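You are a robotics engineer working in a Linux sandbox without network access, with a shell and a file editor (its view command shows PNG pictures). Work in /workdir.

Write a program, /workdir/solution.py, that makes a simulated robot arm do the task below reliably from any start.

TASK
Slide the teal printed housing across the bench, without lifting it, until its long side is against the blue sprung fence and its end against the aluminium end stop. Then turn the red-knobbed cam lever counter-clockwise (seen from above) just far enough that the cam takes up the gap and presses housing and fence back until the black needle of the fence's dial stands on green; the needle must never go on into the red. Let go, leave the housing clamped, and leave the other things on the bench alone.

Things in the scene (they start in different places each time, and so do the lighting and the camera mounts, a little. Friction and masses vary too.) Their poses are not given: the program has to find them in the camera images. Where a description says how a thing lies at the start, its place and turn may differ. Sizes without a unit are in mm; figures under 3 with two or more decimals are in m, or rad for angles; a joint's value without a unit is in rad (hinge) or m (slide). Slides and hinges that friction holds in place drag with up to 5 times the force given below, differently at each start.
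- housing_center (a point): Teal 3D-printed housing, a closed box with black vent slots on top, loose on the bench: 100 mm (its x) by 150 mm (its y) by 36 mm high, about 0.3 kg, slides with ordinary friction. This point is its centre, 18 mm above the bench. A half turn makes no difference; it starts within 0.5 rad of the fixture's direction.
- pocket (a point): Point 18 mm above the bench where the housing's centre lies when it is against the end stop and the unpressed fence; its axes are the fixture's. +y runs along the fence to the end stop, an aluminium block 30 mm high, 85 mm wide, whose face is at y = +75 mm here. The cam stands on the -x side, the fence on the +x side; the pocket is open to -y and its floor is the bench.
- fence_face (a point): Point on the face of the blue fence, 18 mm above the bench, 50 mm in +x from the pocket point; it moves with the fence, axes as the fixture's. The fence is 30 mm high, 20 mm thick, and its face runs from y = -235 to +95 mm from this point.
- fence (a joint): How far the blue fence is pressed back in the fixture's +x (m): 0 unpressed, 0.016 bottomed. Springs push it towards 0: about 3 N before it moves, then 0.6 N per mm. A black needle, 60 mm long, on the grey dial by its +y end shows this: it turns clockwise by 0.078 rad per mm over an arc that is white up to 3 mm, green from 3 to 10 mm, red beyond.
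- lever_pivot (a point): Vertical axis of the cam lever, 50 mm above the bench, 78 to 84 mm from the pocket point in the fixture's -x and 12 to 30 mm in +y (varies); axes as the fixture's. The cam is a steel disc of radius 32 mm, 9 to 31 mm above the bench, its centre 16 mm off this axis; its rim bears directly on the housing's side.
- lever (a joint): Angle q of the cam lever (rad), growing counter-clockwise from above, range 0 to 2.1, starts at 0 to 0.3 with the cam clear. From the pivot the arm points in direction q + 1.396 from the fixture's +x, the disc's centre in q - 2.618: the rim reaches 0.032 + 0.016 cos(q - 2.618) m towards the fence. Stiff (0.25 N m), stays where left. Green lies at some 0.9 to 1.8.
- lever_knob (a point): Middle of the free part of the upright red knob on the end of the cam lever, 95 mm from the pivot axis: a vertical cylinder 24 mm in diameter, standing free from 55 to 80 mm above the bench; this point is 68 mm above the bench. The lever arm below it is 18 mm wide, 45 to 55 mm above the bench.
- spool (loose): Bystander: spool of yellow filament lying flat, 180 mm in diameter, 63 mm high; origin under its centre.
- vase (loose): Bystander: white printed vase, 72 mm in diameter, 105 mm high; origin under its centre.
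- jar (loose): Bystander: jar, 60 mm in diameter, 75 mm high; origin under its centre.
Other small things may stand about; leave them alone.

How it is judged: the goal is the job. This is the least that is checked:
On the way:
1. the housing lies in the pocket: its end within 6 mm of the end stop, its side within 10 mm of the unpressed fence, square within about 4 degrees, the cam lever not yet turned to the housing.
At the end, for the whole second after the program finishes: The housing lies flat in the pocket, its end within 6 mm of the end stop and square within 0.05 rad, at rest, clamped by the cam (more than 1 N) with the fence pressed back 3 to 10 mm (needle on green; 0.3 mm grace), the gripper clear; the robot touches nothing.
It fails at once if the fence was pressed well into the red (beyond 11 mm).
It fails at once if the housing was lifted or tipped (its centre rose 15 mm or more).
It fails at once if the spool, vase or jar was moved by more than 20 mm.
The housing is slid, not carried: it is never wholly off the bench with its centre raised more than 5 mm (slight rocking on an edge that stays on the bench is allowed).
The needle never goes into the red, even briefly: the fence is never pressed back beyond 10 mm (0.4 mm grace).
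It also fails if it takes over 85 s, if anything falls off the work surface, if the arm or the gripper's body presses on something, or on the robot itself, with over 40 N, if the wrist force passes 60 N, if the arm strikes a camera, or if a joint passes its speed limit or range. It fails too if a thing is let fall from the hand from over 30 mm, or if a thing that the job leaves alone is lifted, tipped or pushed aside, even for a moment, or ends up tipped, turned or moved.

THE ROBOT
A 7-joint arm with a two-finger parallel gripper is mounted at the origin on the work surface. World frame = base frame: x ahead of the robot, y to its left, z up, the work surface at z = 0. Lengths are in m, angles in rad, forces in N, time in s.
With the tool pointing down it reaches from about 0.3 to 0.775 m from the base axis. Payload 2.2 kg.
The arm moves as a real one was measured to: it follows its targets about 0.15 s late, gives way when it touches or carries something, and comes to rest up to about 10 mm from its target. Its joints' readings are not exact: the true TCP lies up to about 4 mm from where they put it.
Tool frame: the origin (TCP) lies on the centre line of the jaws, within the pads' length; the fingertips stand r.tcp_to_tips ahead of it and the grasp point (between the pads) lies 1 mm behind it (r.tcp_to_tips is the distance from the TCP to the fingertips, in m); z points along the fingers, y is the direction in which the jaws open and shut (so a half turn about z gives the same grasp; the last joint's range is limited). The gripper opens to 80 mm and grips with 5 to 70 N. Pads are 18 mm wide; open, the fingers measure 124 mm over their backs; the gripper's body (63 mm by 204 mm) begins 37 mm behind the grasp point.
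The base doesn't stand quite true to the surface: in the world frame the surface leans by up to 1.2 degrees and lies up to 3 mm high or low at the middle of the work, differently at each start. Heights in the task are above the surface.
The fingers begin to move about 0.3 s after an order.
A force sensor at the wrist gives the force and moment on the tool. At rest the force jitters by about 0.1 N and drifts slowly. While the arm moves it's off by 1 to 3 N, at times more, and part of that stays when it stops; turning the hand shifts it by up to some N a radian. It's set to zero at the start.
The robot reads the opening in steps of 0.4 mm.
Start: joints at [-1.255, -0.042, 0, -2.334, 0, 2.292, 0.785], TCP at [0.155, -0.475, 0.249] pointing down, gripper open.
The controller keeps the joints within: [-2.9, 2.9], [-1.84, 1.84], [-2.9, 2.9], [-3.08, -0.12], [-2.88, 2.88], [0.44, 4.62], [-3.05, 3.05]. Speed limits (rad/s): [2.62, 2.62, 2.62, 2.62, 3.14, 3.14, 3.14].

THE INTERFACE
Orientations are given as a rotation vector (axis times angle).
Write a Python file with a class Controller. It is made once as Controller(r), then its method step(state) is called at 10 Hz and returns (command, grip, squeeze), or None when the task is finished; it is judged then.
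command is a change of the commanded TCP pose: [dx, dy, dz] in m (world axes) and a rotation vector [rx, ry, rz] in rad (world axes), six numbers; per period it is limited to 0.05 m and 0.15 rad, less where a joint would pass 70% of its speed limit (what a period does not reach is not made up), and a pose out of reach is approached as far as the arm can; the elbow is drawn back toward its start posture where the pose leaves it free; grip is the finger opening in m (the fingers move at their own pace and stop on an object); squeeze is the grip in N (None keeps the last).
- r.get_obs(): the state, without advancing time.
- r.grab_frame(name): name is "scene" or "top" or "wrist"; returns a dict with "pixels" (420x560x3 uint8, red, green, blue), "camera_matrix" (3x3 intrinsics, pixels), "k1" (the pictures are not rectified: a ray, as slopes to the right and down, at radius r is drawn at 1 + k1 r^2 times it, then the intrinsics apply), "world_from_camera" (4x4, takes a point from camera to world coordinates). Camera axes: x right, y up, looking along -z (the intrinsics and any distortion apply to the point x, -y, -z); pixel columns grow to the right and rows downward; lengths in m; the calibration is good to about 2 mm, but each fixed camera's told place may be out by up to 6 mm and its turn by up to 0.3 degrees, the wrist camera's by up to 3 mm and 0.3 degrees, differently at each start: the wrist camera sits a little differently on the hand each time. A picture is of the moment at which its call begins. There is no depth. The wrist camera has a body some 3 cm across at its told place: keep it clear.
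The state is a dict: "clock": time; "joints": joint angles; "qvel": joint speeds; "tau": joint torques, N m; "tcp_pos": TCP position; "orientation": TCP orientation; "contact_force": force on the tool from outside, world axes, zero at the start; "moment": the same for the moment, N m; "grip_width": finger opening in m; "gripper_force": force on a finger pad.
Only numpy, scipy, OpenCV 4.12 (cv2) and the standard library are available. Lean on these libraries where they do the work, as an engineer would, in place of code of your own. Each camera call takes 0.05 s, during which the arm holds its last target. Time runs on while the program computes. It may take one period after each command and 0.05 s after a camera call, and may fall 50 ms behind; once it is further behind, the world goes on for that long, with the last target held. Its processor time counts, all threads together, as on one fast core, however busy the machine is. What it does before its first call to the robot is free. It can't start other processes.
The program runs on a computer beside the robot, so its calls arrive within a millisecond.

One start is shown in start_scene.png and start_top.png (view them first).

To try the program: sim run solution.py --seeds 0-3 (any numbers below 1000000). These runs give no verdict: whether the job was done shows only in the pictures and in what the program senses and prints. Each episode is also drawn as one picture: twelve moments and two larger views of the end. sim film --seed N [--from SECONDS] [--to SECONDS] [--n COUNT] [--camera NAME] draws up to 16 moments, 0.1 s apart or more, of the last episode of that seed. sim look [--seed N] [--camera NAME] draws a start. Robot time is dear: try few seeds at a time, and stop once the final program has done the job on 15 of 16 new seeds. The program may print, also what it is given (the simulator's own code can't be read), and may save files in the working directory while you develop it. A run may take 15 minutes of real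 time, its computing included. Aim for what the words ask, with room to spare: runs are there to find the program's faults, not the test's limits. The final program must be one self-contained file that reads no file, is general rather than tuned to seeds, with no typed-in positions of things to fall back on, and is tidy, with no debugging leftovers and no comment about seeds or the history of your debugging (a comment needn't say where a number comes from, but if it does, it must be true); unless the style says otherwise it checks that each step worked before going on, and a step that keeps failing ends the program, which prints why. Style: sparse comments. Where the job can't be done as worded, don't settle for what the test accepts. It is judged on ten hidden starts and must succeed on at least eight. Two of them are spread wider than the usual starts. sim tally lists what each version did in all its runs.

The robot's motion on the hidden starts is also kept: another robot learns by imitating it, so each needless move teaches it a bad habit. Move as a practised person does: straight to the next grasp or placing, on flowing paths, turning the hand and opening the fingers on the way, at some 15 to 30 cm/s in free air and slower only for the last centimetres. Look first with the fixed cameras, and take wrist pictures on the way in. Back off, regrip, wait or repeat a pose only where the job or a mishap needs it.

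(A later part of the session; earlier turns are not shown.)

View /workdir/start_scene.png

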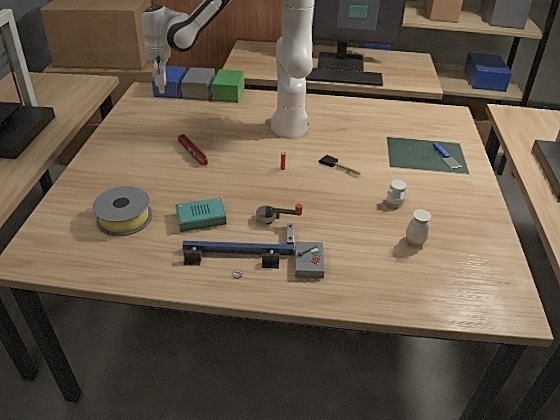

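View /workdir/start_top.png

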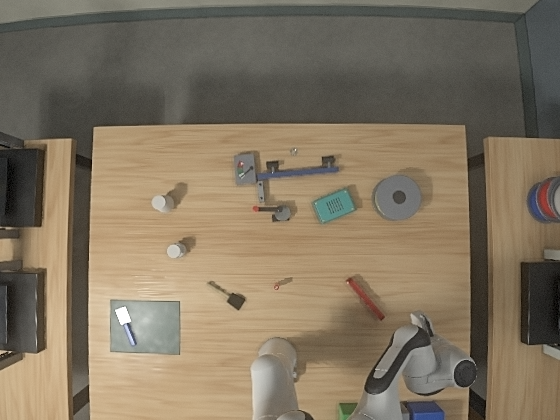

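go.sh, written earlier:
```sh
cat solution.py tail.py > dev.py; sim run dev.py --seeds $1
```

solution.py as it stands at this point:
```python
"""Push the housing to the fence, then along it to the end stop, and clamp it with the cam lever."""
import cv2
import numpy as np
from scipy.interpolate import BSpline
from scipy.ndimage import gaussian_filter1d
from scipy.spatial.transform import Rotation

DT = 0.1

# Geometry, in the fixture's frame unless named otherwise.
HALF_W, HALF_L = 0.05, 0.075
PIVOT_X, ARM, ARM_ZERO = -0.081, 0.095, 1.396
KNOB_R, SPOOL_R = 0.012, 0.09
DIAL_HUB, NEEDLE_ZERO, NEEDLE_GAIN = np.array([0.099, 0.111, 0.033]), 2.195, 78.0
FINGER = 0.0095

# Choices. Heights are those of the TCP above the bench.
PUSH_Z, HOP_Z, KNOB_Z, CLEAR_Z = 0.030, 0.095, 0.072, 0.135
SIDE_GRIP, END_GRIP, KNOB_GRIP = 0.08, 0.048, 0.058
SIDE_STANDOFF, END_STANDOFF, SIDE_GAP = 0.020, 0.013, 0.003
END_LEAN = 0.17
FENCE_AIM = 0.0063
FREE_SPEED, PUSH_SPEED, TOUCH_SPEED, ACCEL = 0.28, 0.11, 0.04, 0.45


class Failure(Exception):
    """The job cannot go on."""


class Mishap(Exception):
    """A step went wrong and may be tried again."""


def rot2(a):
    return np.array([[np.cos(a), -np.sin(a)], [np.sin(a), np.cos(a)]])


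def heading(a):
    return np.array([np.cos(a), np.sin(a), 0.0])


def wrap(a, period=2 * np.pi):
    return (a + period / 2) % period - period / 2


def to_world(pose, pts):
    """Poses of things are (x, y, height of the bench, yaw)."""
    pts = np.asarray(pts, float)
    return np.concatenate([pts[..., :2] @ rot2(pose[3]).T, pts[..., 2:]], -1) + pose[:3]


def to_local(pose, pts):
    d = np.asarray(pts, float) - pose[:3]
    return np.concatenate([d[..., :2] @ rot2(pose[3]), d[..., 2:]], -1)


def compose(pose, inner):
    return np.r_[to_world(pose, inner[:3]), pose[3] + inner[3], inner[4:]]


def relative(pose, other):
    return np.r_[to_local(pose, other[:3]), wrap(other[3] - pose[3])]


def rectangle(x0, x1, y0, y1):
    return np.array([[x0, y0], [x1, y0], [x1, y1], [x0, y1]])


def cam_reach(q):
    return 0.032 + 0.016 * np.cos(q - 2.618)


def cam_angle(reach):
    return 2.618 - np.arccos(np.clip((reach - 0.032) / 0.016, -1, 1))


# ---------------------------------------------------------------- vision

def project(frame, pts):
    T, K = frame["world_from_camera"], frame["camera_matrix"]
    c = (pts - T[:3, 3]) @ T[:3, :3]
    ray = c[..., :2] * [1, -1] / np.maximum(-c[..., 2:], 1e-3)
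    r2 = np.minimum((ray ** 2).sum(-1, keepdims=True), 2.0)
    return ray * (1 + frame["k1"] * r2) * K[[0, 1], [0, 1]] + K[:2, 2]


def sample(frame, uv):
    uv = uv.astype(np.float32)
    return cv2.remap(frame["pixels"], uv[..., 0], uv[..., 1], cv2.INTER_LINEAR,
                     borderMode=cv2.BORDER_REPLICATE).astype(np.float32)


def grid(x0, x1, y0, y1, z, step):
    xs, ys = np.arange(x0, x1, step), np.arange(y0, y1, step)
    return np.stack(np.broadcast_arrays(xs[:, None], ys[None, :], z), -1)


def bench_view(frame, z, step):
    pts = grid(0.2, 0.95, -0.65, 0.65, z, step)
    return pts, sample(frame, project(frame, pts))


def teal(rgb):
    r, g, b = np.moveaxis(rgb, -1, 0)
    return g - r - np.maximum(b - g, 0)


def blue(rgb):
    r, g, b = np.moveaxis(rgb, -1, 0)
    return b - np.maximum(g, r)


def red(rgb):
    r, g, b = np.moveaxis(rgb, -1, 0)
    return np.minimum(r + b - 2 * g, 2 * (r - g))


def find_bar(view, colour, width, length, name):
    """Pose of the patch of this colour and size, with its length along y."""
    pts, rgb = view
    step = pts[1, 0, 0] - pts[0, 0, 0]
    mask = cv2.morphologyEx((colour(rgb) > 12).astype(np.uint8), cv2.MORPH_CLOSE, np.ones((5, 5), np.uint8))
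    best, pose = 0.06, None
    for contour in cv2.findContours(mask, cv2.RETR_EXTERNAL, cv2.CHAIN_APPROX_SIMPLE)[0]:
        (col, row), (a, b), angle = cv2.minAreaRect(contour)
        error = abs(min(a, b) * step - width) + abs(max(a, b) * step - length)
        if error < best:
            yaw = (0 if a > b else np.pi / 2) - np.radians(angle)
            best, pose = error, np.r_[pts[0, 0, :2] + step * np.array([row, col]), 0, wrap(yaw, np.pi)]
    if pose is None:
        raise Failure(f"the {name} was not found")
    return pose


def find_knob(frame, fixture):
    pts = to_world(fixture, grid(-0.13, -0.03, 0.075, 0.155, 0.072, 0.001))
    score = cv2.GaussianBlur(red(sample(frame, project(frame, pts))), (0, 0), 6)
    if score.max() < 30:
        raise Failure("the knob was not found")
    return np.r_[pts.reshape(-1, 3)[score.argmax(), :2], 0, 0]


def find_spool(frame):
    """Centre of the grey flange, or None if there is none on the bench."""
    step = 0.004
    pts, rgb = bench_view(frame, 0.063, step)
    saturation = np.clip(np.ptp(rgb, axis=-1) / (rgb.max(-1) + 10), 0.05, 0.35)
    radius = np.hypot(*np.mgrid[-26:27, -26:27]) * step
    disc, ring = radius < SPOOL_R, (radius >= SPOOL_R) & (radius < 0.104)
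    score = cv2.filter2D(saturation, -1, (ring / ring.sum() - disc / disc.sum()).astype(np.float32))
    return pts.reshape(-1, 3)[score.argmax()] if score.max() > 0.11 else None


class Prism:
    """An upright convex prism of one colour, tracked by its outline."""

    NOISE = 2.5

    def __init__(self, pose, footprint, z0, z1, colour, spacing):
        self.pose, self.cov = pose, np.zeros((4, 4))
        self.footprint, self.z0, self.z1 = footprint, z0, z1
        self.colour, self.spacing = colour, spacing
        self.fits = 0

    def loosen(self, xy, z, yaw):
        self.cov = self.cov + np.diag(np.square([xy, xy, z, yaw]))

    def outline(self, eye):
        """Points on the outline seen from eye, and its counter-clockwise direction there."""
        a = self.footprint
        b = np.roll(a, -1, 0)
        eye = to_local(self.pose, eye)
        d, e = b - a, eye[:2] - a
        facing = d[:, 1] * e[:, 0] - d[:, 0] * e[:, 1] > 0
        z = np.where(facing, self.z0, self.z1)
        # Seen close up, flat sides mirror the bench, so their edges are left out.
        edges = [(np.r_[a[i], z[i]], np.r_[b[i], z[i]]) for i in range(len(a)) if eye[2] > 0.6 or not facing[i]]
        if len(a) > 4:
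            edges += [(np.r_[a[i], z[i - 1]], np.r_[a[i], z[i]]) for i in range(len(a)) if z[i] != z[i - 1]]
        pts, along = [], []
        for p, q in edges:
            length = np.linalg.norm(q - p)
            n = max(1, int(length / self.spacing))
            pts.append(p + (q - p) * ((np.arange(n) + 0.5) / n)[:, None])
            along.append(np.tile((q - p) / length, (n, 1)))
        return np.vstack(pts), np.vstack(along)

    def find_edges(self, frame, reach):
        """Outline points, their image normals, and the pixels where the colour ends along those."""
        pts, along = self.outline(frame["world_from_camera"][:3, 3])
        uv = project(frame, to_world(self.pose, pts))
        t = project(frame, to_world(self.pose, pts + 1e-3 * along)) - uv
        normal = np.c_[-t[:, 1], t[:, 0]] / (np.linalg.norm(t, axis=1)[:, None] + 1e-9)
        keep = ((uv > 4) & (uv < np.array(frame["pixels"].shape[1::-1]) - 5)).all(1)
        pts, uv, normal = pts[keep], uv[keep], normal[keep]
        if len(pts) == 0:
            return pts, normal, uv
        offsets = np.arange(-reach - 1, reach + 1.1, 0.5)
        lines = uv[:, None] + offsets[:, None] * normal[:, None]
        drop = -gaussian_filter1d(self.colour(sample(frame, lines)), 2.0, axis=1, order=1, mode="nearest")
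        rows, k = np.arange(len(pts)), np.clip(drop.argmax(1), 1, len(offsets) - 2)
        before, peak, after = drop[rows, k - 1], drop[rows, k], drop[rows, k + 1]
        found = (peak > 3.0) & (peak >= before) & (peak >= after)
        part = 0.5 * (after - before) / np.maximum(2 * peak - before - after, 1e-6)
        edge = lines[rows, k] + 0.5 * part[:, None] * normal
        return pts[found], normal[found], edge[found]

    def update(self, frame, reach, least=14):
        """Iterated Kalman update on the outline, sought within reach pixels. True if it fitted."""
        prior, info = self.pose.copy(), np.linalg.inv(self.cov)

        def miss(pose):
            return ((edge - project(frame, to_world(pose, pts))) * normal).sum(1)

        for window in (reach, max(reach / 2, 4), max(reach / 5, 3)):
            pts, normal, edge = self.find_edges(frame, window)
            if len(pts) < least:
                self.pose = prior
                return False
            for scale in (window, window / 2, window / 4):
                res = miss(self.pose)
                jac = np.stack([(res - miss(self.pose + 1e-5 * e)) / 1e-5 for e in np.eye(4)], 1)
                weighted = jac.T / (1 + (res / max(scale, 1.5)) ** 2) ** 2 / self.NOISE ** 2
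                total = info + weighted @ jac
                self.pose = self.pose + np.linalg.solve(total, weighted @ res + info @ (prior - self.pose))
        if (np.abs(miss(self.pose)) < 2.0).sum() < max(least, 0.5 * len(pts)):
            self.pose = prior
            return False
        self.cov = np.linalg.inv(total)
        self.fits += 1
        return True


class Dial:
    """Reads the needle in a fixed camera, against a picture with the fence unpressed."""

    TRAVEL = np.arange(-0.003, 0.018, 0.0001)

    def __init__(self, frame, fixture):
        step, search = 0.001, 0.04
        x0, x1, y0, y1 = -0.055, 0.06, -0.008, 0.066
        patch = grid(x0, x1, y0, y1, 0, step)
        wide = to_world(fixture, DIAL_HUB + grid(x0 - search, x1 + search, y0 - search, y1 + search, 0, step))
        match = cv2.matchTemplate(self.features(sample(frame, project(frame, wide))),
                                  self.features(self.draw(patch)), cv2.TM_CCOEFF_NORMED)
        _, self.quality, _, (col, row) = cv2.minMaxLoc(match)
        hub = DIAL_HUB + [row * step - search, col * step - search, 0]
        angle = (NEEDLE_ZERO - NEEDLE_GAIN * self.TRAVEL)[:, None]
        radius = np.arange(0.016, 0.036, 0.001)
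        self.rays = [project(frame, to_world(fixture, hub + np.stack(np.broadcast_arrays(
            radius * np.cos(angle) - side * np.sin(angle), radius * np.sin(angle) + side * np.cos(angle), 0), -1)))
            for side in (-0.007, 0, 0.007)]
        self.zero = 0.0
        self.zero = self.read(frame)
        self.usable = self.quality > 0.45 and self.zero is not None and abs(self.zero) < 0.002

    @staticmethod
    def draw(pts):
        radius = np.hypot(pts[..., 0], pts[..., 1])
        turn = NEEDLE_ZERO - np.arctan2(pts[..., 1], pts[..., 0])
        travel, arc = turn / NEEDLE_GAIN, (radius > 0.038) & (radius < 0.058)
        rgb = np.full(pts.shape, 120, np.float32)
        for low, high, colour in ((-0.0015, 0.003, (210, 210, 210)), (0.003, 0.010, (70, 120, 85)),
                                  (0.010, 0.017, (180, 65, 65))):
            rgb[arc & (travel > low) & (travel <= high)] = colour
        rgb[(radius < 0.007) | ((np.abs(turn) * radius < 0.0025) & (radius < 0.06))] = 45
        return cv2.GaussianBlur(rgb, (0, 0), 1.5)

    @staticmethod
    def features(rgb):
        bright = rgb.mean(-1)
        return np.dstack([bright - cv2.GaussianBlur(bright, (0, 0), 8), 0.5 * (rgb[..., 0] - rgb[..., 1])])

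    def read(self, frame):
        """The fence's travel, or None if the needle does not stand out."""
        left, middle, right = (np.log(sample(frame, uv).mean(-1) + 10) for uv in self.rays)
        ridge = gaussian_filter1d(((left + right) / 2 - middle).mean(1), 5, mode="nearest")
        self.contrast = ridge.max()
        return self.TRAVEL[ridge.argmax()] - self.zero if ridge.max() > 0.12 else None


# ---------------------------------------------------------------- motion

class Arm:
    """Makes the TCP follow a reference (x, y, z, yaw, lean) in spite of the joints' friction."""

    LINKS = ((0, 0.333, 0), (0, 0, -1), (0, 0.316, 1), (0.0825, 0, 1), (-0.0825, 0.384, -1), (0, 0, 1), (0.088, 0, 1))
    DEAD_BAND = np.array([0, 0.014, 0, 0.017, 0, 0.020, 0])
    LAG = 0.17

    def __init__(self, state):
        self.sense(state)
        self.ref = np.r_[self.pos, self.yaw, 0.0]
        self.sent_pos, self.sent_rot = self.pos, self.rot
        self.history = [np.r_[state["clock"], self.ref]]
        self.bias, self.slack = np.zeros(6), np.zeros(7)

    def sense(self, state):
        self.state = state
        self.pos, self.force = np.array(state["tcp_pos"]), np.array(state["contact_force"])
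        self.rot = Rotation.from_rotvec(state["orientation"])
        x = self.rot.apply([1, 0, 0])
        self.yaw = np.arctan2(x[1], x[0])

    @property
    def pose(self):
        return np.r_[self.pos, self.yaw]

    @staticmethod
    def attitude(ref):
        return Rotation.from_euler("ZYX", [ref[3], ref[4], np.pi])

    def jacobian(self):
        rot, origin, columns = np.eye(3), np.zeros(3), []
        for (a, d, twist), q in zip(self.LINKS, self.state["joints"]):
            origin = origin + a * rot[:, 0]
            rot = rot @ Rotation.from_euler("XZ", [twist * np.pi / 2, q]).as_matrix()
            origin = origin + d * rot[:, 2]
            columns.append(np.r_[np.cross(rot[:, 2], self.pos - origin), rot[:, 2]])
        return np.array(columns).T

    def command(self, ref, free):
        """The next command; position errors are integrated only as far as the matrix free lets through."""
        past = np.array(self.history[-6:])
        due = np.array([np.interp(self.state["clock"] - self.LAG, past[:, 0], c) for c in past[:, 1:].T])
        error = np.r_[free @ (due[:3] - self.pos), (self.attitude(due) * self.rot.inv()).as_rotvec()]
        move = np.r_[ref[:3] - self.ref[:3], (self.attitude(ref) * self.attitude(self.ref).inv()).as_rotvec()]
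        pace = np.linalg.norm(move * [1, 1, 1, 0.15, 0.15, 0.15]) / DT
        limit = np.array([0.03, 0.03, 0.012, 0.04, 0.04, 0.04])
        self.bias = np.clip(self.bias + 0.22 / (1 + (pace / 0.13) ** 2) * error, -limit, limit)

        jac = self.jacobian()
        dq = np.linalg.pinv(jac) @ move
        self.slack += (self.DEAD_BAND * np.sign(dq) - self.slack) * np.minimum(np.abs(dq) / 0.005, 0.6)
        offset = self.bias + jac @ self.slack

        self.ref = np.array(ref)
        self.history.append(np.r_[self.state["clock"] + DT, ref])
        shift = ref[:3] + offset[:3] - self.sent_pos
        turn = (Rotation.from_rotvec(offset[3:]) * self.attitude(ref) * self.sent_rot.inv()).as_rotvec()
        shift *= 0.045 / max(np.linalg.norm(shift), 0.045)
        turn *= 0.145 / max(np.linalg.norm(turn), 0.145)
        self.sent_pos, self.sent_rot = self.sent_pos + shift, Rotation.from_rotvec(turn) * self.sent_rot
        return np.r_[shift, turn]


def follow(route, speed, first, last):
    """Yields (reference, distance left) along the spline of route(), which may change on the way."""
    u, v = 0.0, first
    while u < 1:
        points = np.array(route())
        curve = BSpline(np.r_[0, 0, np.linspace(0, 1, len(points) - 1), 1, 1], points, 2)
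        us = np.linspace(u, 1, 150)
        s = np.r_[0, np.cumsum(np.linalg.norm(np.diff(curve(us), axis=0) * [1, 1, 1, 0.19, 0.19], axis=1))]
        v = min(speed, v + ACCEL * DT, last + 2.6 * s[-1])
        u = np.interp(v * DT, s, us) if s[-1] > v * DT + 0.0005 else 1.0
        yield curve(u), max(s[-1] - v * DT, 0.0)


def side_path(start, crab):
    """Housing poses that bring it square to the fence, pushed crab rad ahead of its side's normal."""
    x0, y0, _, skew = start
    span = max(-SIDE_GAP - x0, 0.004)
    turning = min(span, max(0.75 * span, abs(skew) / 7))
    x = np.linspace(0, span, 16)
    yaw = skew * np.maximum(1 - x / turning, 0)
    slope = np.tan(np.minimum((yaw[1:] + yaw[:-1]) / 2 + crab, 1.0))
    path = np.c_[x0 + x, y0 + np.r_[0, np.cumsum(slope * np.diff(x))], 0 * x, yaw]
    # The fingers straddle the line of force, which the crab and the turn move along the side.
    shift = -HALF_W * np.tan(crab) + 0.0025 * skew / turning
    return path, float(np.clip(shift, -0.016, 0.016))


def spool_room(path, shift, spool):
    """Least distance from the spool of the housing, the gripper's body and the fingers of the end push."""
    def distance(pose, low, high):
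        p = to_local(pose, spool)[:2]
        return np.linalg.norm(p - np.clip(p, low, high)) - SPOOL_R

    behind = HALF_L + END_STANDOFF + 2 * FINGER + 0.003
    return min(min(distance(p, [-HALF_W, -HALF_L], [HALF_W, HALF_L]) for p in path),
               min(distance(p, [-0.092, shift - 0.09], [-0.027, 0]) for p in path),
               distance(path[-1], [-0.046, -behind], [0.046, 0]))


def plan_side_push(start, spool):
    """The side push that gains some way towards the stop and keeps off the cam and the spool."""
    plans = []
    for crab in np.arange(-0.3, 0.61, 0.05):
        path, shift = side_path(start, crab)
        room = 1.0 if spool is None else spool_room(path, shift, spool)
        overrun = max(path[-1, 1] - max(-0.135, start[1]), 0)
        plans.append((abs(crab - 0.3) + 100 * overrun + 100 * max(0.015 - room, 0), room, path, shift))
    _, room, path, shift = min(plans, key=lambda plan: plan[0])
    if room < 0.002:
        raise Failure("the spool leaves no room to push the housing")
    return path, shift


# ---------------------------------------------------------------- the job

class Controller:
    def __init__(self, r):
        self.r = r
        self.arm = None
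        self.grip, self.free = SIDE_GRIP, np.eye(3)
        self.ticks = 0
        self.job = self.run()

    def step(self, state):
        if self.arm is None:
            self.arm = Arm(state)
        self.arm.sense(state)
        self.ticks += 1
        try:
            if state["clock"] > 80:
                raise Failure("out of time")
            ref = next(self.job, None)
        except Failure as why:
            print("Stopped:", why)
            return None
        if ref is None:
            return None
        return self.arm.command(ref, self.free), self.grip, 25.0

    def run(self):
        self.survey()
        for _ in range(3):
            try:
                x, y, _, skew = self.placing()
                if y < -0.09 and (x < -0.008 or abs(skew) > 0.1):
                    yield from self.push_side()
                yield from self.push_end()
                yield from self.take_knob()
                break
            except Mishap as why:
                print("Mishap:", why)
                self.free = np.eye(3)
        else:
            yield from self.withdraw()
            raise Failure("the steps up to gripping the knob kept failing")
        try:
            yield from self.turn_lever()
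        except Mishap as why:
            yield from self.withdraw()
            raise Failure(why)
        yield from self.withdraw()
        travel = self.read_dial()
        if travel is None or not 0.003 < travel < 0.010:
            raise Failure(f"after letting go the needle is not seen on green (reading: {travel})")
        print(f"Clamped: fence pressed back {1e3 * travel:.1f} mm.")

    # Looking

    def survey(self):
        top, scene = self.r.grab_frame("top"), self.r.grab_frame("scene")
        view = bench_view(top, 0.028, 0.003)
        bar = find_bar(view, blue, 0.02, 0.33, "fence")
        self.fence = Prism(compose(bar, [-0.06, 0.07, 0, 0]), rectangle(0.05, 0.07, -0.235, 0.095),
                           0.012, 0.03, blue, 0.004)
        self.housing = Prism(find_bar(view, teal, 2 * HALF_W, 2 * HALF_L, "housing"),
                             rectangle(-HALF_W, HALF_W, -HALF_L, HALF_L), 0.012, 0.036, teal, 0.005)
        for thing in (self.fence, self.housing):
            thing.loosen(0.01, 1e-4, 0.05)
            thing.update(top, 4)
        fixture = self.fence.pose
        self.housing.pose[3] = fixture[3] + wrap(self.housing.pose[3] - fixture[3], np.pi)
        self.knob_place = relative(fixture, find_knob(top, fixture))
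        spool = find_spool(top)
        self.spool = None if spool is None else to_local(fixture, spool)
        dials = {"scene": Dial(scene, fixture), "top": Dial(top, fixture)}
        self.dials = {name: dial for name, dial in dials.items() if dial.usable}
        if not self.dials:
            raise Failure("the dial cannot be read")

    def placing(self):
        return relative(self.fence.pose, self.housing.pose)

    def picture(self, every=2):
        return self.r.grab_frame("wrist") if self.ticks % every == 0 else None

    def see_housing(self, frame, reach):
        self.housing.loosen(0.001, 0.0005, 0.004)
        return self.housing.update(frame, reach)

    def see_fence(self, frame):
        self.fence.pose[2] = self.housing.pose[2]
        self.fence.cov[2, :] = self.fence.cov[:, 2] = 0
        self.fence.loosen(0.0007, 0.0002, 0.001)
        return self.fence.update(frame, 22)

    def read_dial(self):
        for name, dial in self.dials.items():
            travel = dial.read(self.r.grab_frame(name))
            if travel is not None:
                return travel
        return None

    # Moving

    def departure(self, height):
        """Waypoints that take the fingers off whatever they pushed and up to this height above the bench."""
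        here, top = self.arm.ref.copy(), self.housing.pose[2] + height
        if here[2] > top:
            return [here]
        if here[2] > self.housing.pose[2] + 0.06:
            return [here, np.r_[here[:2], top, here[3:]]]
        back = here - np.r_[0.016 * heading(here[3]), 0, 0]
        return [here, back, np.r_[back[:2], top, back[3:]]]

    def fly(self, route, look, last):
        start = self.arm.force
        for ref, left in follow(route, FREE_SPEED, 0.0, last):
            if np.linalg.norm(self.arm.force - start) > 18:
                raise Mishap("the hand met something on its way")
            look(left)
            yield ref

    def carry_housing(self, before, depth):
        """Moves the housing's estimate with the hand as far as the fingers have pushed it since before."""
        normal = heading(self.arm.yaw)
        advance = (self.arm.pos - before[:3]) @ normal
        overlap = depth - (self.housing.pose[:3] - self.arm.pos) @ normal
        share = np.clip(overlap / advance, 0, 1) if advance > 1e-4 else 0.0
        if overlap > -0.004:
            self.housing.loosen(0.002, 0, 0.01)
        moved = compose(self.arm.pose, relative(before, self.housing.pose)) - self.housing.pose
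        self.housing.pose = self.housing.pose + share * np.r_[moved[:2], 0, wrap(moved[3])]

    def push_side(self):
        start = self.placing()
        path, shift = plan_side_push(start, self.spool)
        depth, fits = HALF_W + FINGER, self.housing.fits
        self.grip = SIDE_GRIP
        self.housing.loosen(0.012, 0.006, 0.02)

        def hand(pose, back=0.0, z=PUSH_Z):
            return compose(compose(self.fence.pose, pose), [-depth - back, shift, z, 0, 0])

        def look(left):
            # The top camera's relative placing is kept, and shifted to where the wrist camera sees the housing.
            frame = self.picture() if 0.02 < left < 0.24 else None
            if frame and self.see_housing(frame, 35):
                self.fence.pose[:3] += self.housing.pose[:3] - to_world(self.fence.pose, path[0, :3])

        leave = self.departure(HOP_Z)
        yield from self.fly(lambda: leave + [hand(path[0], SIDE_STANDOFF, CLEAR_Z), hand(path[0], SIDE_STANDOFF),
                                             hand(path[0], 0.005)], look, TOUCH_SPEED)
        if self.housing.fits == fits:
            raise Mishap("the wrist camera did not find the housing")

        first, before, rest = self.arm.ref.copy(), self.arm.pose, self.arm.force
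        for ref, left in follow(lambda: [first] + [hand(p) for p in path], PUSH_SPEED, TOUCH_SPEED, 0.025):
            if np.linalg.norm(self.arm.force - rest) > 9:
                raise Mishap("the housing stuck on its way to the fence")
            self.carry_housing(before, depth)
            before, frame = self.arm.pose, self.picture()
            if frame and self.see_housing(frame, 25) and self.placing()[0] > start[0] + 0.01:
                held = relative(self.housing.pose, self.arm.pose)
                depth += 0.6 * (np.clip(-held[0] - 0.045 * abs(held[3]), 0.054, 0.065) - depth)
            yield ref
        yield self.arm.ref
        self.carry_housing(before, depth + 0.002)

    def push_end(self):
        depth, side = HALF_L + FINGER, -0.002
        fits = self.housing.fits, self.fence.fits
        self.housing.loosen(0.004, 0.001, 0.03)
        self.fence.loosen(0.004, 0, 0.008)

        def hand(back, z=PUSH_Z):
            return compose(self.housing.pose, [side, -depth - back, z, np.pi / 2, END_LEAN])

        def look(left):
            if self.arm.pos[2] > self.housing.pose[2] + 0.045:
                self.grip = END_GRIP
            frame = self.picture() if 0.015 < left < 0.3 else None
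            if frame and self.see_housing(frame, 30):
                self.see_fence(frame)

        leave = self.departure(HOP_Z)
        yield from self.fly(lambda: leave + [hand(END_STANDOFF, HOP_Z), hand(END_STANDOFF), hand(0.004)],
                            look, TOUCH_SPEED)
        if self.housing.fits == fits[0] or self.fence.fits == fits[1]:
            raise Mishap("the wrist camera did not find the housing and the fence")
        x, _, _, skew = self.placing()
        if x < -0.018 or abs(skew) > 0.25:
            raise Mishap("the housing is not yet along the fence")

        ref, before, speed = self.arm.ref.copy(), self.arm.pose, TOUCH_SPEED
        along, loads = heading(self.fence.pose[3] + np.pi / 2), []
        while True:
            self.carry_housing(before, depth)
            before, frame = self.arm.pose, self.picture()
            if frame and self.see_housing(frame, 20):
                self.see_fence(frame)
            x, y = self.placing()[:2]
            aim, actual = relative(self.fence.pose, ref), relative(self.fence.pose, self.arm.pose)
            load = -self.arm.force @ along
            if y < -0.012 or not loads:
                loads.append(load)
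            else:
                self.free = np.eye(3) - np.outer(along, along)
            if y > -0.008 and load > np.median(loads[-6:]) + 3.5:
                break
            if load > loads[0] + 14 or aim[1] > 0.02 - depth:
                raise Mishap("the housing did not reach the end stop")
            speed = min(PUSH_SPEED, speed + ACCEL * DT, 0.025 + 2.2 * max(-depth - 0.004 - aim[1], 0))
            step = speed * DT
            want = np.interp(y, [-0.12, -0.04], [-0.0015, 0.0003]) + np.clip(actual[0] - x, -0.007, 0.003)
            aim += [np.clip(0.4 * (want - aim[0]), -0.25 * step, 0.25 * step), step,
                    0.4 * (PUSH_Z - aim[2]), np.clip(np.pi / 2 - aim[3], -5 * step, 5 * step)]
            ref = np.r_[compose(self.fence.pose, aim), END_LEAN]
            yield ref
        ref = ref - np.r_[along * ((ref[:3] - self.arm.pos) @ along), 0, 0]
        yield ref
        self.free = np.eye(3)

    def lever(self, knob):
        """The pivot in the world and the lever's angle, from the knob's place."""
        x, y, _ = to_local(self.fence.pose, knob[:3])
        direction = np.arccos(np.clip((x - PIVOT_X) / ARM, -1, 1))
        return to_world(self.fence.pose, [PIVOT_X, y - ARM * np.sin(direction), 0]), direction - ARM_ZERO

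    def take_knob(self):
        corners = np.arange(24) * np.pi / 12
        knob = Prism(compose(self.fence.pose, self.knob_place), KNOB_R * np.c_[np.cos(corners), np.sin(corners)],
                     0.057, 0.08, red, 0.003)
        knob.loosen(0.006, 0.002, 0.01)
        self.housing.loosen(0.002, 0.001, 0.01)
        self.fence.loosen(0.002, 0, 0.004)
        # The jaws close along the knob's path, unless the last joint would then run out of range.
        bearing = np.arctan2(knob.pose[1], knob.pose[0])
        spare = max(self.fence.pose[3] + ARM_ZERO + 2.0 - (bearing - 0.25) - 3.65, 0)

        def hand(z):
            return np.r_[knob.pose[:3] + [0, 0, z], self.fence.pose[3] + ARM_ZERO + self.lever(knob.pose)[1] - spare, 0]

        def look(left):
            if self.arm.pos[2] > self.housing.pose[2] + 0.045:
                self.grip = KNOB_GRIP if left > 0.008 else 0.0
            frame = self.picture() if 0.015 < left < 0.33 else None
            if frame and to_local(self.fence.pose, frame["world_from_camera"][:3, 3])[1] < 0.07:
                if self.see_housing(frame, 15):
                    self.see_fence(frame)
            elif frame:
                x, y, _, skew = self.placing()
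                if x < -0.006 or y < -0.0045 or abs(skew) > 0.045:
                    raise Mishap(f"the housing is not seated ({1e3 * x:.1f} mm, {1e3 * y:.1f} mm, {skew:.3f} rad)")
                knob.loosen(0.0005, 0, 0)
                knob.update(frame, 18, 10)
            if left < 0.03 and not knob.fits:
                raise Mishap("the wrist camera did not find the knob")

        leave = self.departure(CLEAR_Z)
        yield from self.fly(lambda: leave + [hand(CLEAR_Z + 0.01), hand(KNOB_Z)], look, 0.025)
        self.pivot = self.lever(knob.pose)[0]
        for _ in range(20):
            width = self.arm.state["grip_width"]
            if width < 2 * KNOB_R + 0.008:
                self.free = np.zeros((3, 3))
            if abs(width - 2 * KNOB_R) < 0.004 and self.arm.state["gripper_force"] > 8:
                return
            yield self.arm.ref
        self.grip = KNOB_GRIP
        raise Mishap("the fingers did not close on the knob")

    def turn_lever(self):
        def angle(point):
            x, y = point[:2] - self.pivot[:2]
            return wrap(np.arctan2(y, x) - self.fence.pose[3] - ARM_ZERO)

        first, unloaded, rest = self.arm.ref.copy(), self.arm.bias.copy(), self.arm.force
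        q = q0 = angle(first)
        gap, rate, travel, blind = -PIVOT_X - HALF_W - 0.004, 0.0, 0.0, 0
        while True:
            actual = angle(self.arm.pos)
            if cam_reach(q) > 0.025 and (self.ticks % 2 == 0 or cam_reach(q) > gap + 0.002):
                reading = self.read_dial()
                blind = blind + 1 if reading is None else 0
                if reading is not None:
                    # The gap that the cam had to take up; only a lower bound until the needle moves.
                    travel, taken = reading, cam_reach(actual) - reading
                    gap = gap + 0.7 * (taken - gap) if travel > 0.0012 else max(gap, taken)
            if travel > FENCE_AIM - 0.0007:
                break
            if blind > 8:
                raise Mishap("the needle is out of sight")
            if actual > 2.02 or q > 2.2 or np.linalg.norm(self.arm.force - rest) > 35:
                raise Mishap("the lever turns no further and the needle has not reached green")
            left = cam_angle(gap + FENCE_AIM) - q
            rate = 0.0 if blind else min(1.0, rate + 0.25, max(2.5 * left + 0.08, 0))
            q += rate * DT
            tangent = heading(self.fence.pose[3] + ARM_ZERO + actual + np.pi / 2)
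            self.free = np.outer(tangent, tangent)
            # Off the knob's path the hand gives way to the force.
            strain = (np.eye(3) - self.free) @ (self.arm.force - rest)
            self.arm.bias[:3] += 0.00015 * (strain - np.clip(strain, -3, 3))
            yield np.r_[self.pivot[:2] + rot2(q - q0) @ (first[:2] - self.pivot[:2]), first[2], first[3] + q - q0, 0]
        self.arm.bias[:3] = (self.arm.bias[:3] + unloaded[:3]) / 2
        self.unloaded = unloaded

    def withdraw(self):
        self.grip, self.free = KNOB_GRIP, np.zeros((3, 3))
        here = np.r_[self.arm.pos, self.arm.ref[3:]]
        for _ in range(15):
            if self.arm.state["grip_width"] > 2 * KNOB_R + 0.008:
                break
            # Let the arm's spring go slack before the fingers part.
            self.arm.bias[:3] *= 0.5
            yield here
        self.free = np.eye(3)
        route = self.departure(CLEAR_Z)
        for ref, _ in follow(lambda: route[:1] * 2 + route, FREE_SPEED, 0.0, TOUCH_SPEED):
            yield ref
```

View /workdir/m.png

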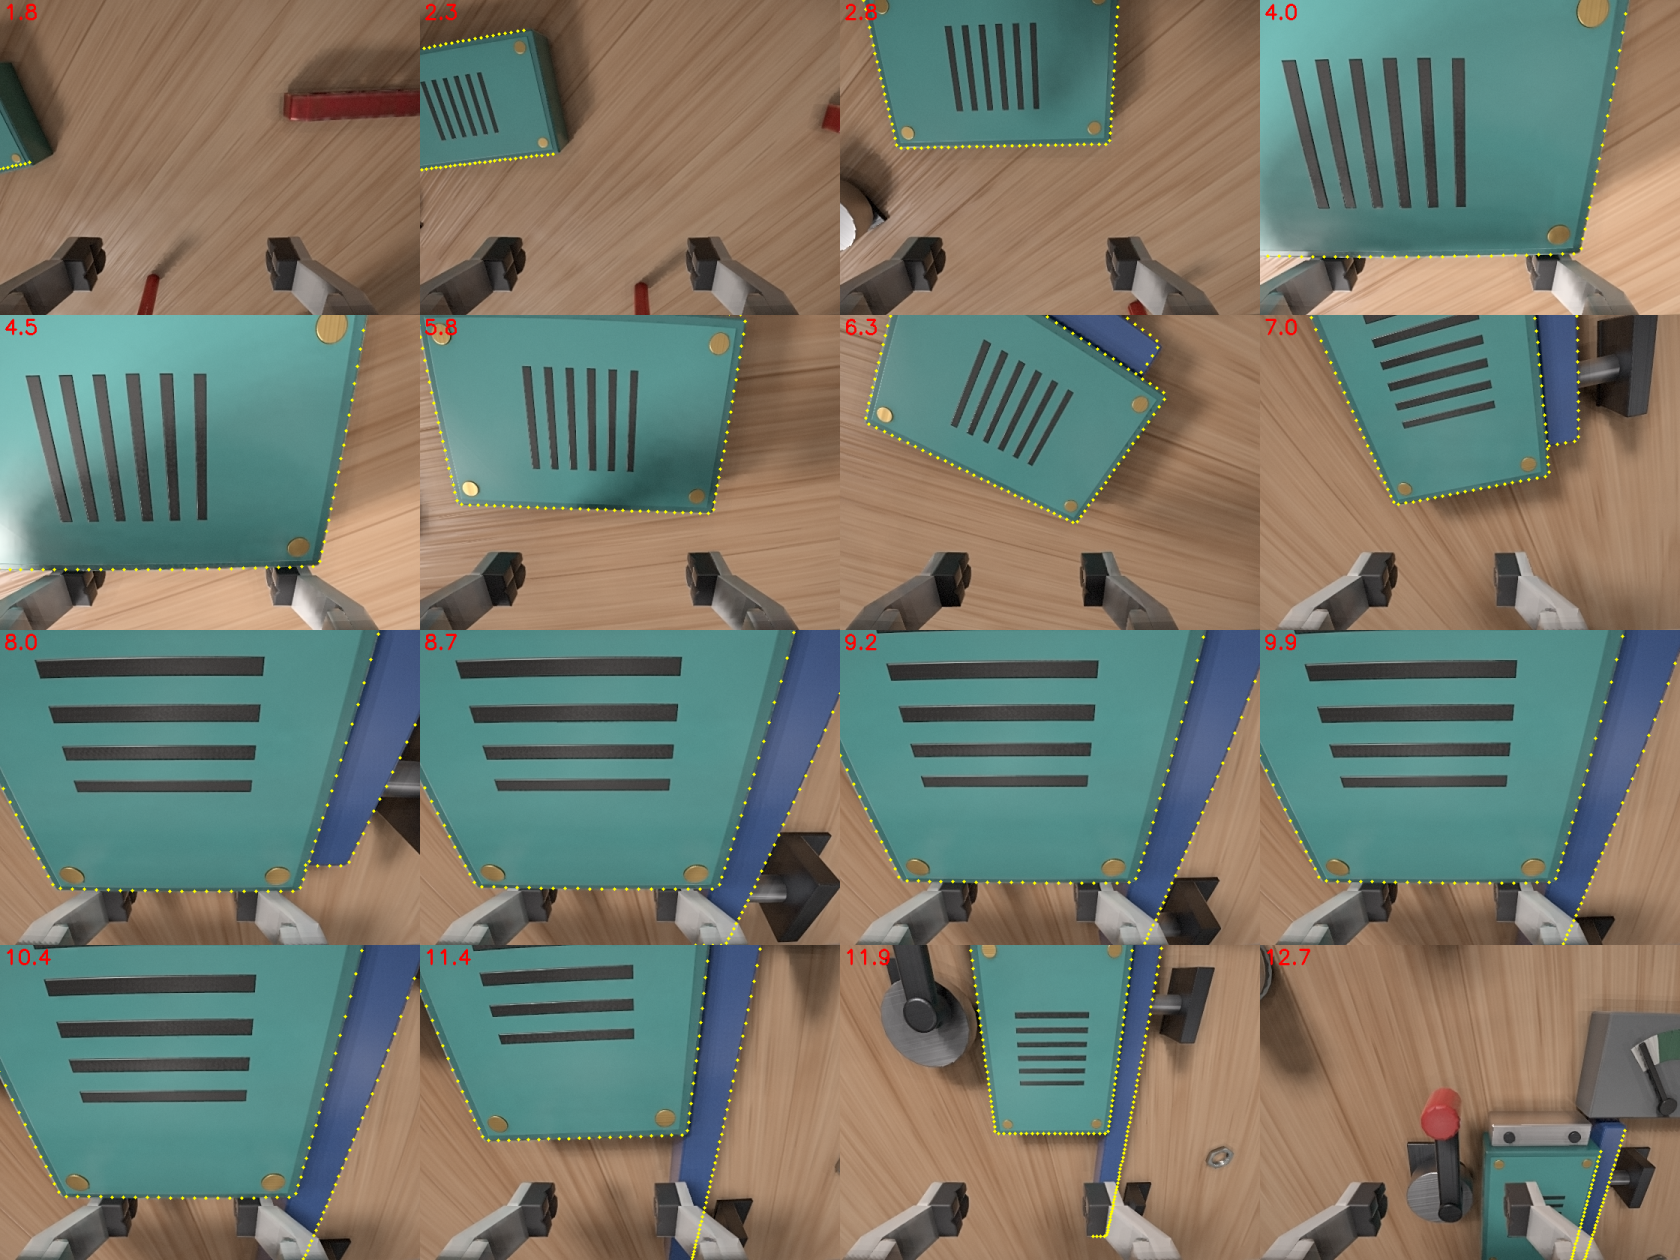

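View /workdir/pics/film_10_0.png

```bash
cd /workdir; python3 - <<'E'
s=open('solution.py').read()
def R(a,b):
    global s
    assert a in s,a
    s=s.replace(a,b)
R("def find_edges(self, frame, reach):","def find_edges(self, frame, reach, last_row):")
R("- 5)).all(1)\n","- 5)).all(1) & (uv[:, 1] < last_row)\n")
R("def update(self, frame, reach, least=14):","def update(self, frame, reach, least=14, last_row=np.inf):")
R("self.find_edges(frame, window)","self.find_edges(frame, window, last_row)")
R("        return self.fence.update(frame, 22)","""        fingertips = self.arm.pos + self.arm.rot.apply([FINGER, 0, self.r.tcp_to_tips])
        return self.fence.update(frame, 22, last_row=project(frame, fingertips)[1] - 20)""")
R("0.030, 0.095","0.031, 0.095")
R("FENCE_AIM = 0.0063","FENCE_AIM = 0.0067")
R("FENCE_AIM - 0.0007","FENCE_AIM - 0.0011")
R("""        self.arm.bias[:3] = (self.arm.bias[:3] + unloaded[:3]) / 2
        self.unloaded = unloaded
""","")
R("first, unloaded, rest = self.arm.ref.copy(), self.arm.bias.copy(), self.arm.force","first, rest = self.arm.ref.copy(), self.arm.force")
open('solution.py','w').write(s)
E
sed -i 's/s.r=r;s.c=c/s.r=r;s.c=c;s.tcp_to_tips=r.tcp_to_tips/' tail.py
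cat > sm.py <<'E'
import pickle,sys
from solution import *
np.set_printoptions(formatter={'float':lambda x:'%.1f'%x},linewidth=250)
k=np.array([1e3,1e3,1e3,57.3]);ims=[]
for a in sys.argv[1:]:
    log,fr=pickle.load(open(f'data/r{a}.pkl','rb'));print('== log',a,'pocket',log[0]['F']*k,'start',(relative(log[0]['F'],log[0]['H'])*k)[[0,1,3]])
    ph=[(i,l) for i,l in enumerate(log) if i==len(log)-1 or log[i+1]['ph']!=l['ph']];j=0
    for i,l in ph:
        seg=log[j:i+1];j=i+1
        m=log[min(i+9,len(log)-1)]
        print('  %-10s %.1f'%(l['ph'],l['clock']),'H',(relative(l['F'],l['H'])*k)[[0,1,3]],'later',(relative(m['F'],m['H'])*k)[[0,1,3]],'fits',l['fits'],'Fmax %.1f'%max(np.linalg.norm(s['contact_force']) for s in seg),'zmin %.1f'%min(1e3*(s['tcp_pos'][2]-s['H'][2]) for s in seg),'q7 %.2f'%l['joints'][6])
    print('  dial',[round(float(l['dial'])*1e3,1) for l in log if l['dial'] is not None])
    F=log[0]['F'];sc=[f for n,t,f in fr if n=='scene']
    ims.append(np.vstack([sample(f,project(f,to_world(F,grid(-.22,.2,-.12,.22,.033,.001)[::-1,::-1]))) for f in (sc[-1],)]))
while len(ims)%4: ims.append(0*ims[0])
cv2.imwrite('m2.png',np.vstack([np.hstack(ims[i:i+4]) for i in range(0,len(ims),4)])[:,:,::-1].astype(np.uint8))
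E
sh go.sh 25; sh go.sh 31; sh go.sh 3; python3 sm.py 9 10 11 12; sim tally
```

View /workdir/m2.png

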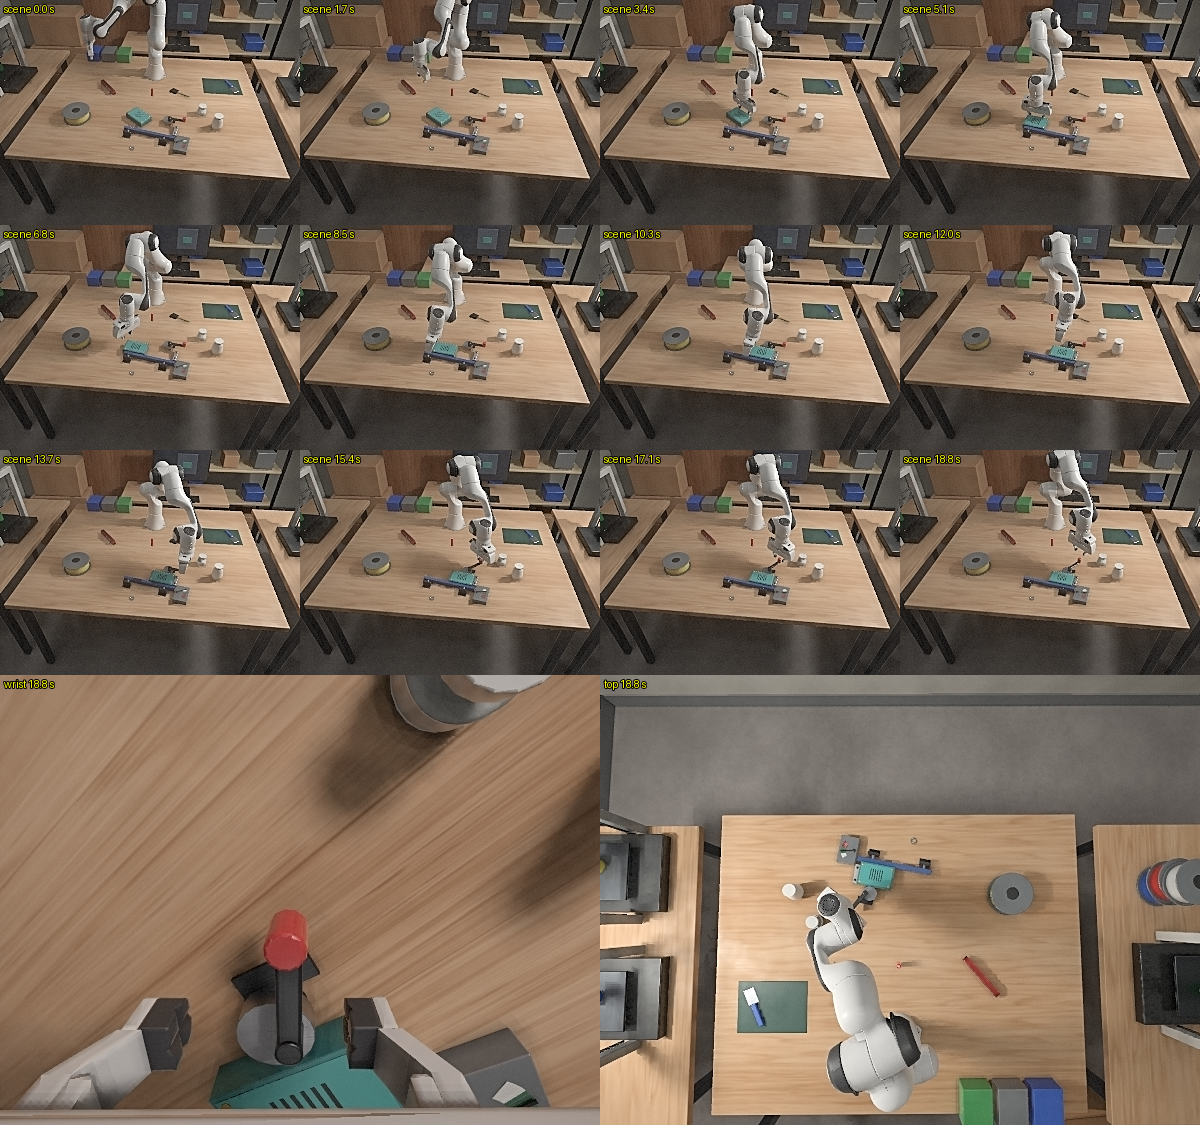

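```text
seed 25: ran (18.55 s)
  peaks (forces smoothed over 0.04 s; joint_speed as a share of its limit): {'wrist_N': 12.02, 'joint_speed': 0.36}
  printed:
    Clamped: fence pressed back 6.3 mm.
    log 10
seed 25 drawn, picture: /workdir/pics/film_11_25.png
1 run
seed 31: ran (12.15 s)
  peaks (forces smoothed over 0.04 s; joint_speed as a share of its limit): {'wrist_N': 3.8, 'joint_speed': 0.36}
  printed:
    Mishap: the wrist camera did not find the housing and the fence
    Mishap: the wrist camera did not find the housing and the fence
    Mishap: the wrist camera did not find the housing and the fence
    Stopped: the steps up to gripping the knob kept failing
    log 11
seed 31 drawn, picture: /workdir/pics/film_12_31.png
1 run
seed 3: ran (11.45 s)
  peaks (forces smoothed over 0.04 s; joint_speed as a share of its limit): {'wrist_N': 3.95, 'joint_speed': 0.38}
  printed:
    Mishap: the wrist camera did not find the housing and the fence
    Mishap: the wrist camera did not find the housing and the fence
    Mishap: the wrist camera did not find the housing and the fence
    Stopped: the steps up to gripping the knob kept failing
    log 12
seed 3 drawn, picture: /workdir/pics/film_13_3.png
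1 run
== log 9 pocket [667.9 102.9 0.0 -11.3] start [-71.3 -179.9 -28.7]
  push_side  5.1 H [-7.6 -180.9 -1.1] later [-2.2 -178.8 0.9] fits (12, 1) Fmax 3.8 zmin 26.0 q7 1.04
  push_end   10.7 H [-0.2 -0.1 0.1] later [-0.2 0.2 0.2] fits (31, 17) Fmax 10.5 zmin 25.6 q7 -0.33
  take_knob  13.6 H [-0.1 2.1 0.2] later [-0.1 2.1 0.2] fits (35, 21) Fmax 11.0 zmin 30.6 q7 -0.17
  turn_lever 16.1 H [-0.1 2.1 0.2] later [-0.1 2.1 0.2] fits (35, 21) Fmax 16.2 zmin 71.4 q7 -1.15
  withdraw   17.4 H [-0.1 2.1 0.2] later [-0.1 2.1 0.2] fits (35, 21) Fmax 11.9 zmin 71.4 q7 -1.22
  -          17.4 H [-0.1 2.1 0.2] later [-0.1 2.1 0.2] fits (35, 21) Fmax 4.3 zmin 126.1 q7 -1.22
  dial [-0.1, -0.1, -0.1, -0.1, 0.5, 1.5, 2.9, 3.4, 4.7, 5.1, 5.2, 5.3, 5.7, 5.7]
== log 10 pocket [578.5 -44.5 0.0 -3.0] start [-92.0 -233.3 24.4]
  push_side  5.0 H [-9.8 -175.8 -0.6] later [-4.3 -175.6 -0.7] fits (12, 1) Fmax 3.4 zmin 26.7 q7 0.48
  push_end   10.4 H [-0.0 -1.2 -0.1] later [0.0 -0.3 0.1] fits (30, 14) Fmax 5.5 zmin 20.5 q7 -0.67
  take_knob  13.2 H [0.0 -0.3 0.0] later [0.0 -0.3 0.0] fits (35, 19) Fmax 4.9 zmin 32.5 q7 -0.56
  turn_lever 15.8 H [0.0 -0.3 0.0] later [0.0 -0.3 0.0] fits (35, 19) Fmax 11.6 zmin 75.0 q7 -2.01
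  withdraw   17.1 H [0.0 -0.3 0.0] later [0.0 -0.3 0.0] fits (35, 19) Fmax 12.1 zmin 76.4 q7 -2.10
  -          17.2 H [0.0 -0.3 0.0] later [0.0 -0.3 0.0] fits (35, 19) Fmax 1.7 zmin 124.9 q7 -2.11
  dial [0.0, 0.0, 0.0, 0.0, 0.0, 0.0, 0.0, -0.1, 0.2, 1.6, 3.6, 4.4, 4.7, 5.9, 6.3]
== log 11 pocket [602.3 -72.6 0.0 -0.8] start [-46.9 -226.4 27.9]
  push_side  4.8 H [-8.6 -197.4 1.4] later [-5.5 -197.7 -0.9] fits (10, 1) Fmax 3.9 zmin 29.4 q7 0.36
  push_end   9.8 H [-4.1 -192.6 -0.3] later [-4.1 -192.6 -0.3] fits (24, 1) Fmax 5.6 zmin 19.3 q7 -1.11
  withdraw   10.8 H [-4.1 -192.6 -0.3] later [-4.1 -192.6 -0.3] fits (24, 1) Fmax 4.8 zmin 24.1 q7 -1.16
  -          10.8 H [-4.1 -192.6 -0.3] later [-4.1 -192.6 -0.3] fits (24, 1) Fmax 1.6 zmin 129.5 q7 -1.17
  dial []
== log 12 pocket [654.9 19.9 0.0 1.8] start [-60.5 -242.0 0.7]
  push_side  4.0 H [-15.4 -227.6 1.2] later [-2.7 -224.8 0.4] fits (7, 1) Fmax 3.5 zmin 29.5 q7 0.49
  push_end   9.1 H [-2.0 -224.1 0.9] later [-2.0 -224.1 0.9] fits (21, 1) Fmax 3.3 zmin 19.4 q7 -1.06
  withdraw   10.1 H [-2.0 -224.1 0.9] later [-2.0 -224.1 0.9] fits (21, 1) Fmax 2.7 zmin 23.6 q7 -1.10
  -          10.2 H [-2.0 -224.1 0.9] later [-2.0 -224.1 0.9] fits (21, 1) Fmax 1.1 zmin 130.0 q7 -1.11
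  dial []
version 1, grab.py: 8 runs, on seeds 0-7; peak wrist force 0 N, highest fall 0 mm, largest shift of a thing to be left alone 0 mm
version 2, exp1.py: 1 runs, on seeds 0; peak wrist force 20 N, highest fall 0 mm, largest shift of a thing to be left alone 0 mm
version 3, dev.py: 1 runs, on seeds 0; peak wrist force 13 N, highest fall 0 mm, largest shift of a thing to be left alone 0 mm
version 4, dev.py: 3 runs, on seeds 3,25,31; peak wrist force 12 N, highest fall 0 mm, largest shift of a thing to be left alone 0 mm
The program as it stands hasn't run.
```

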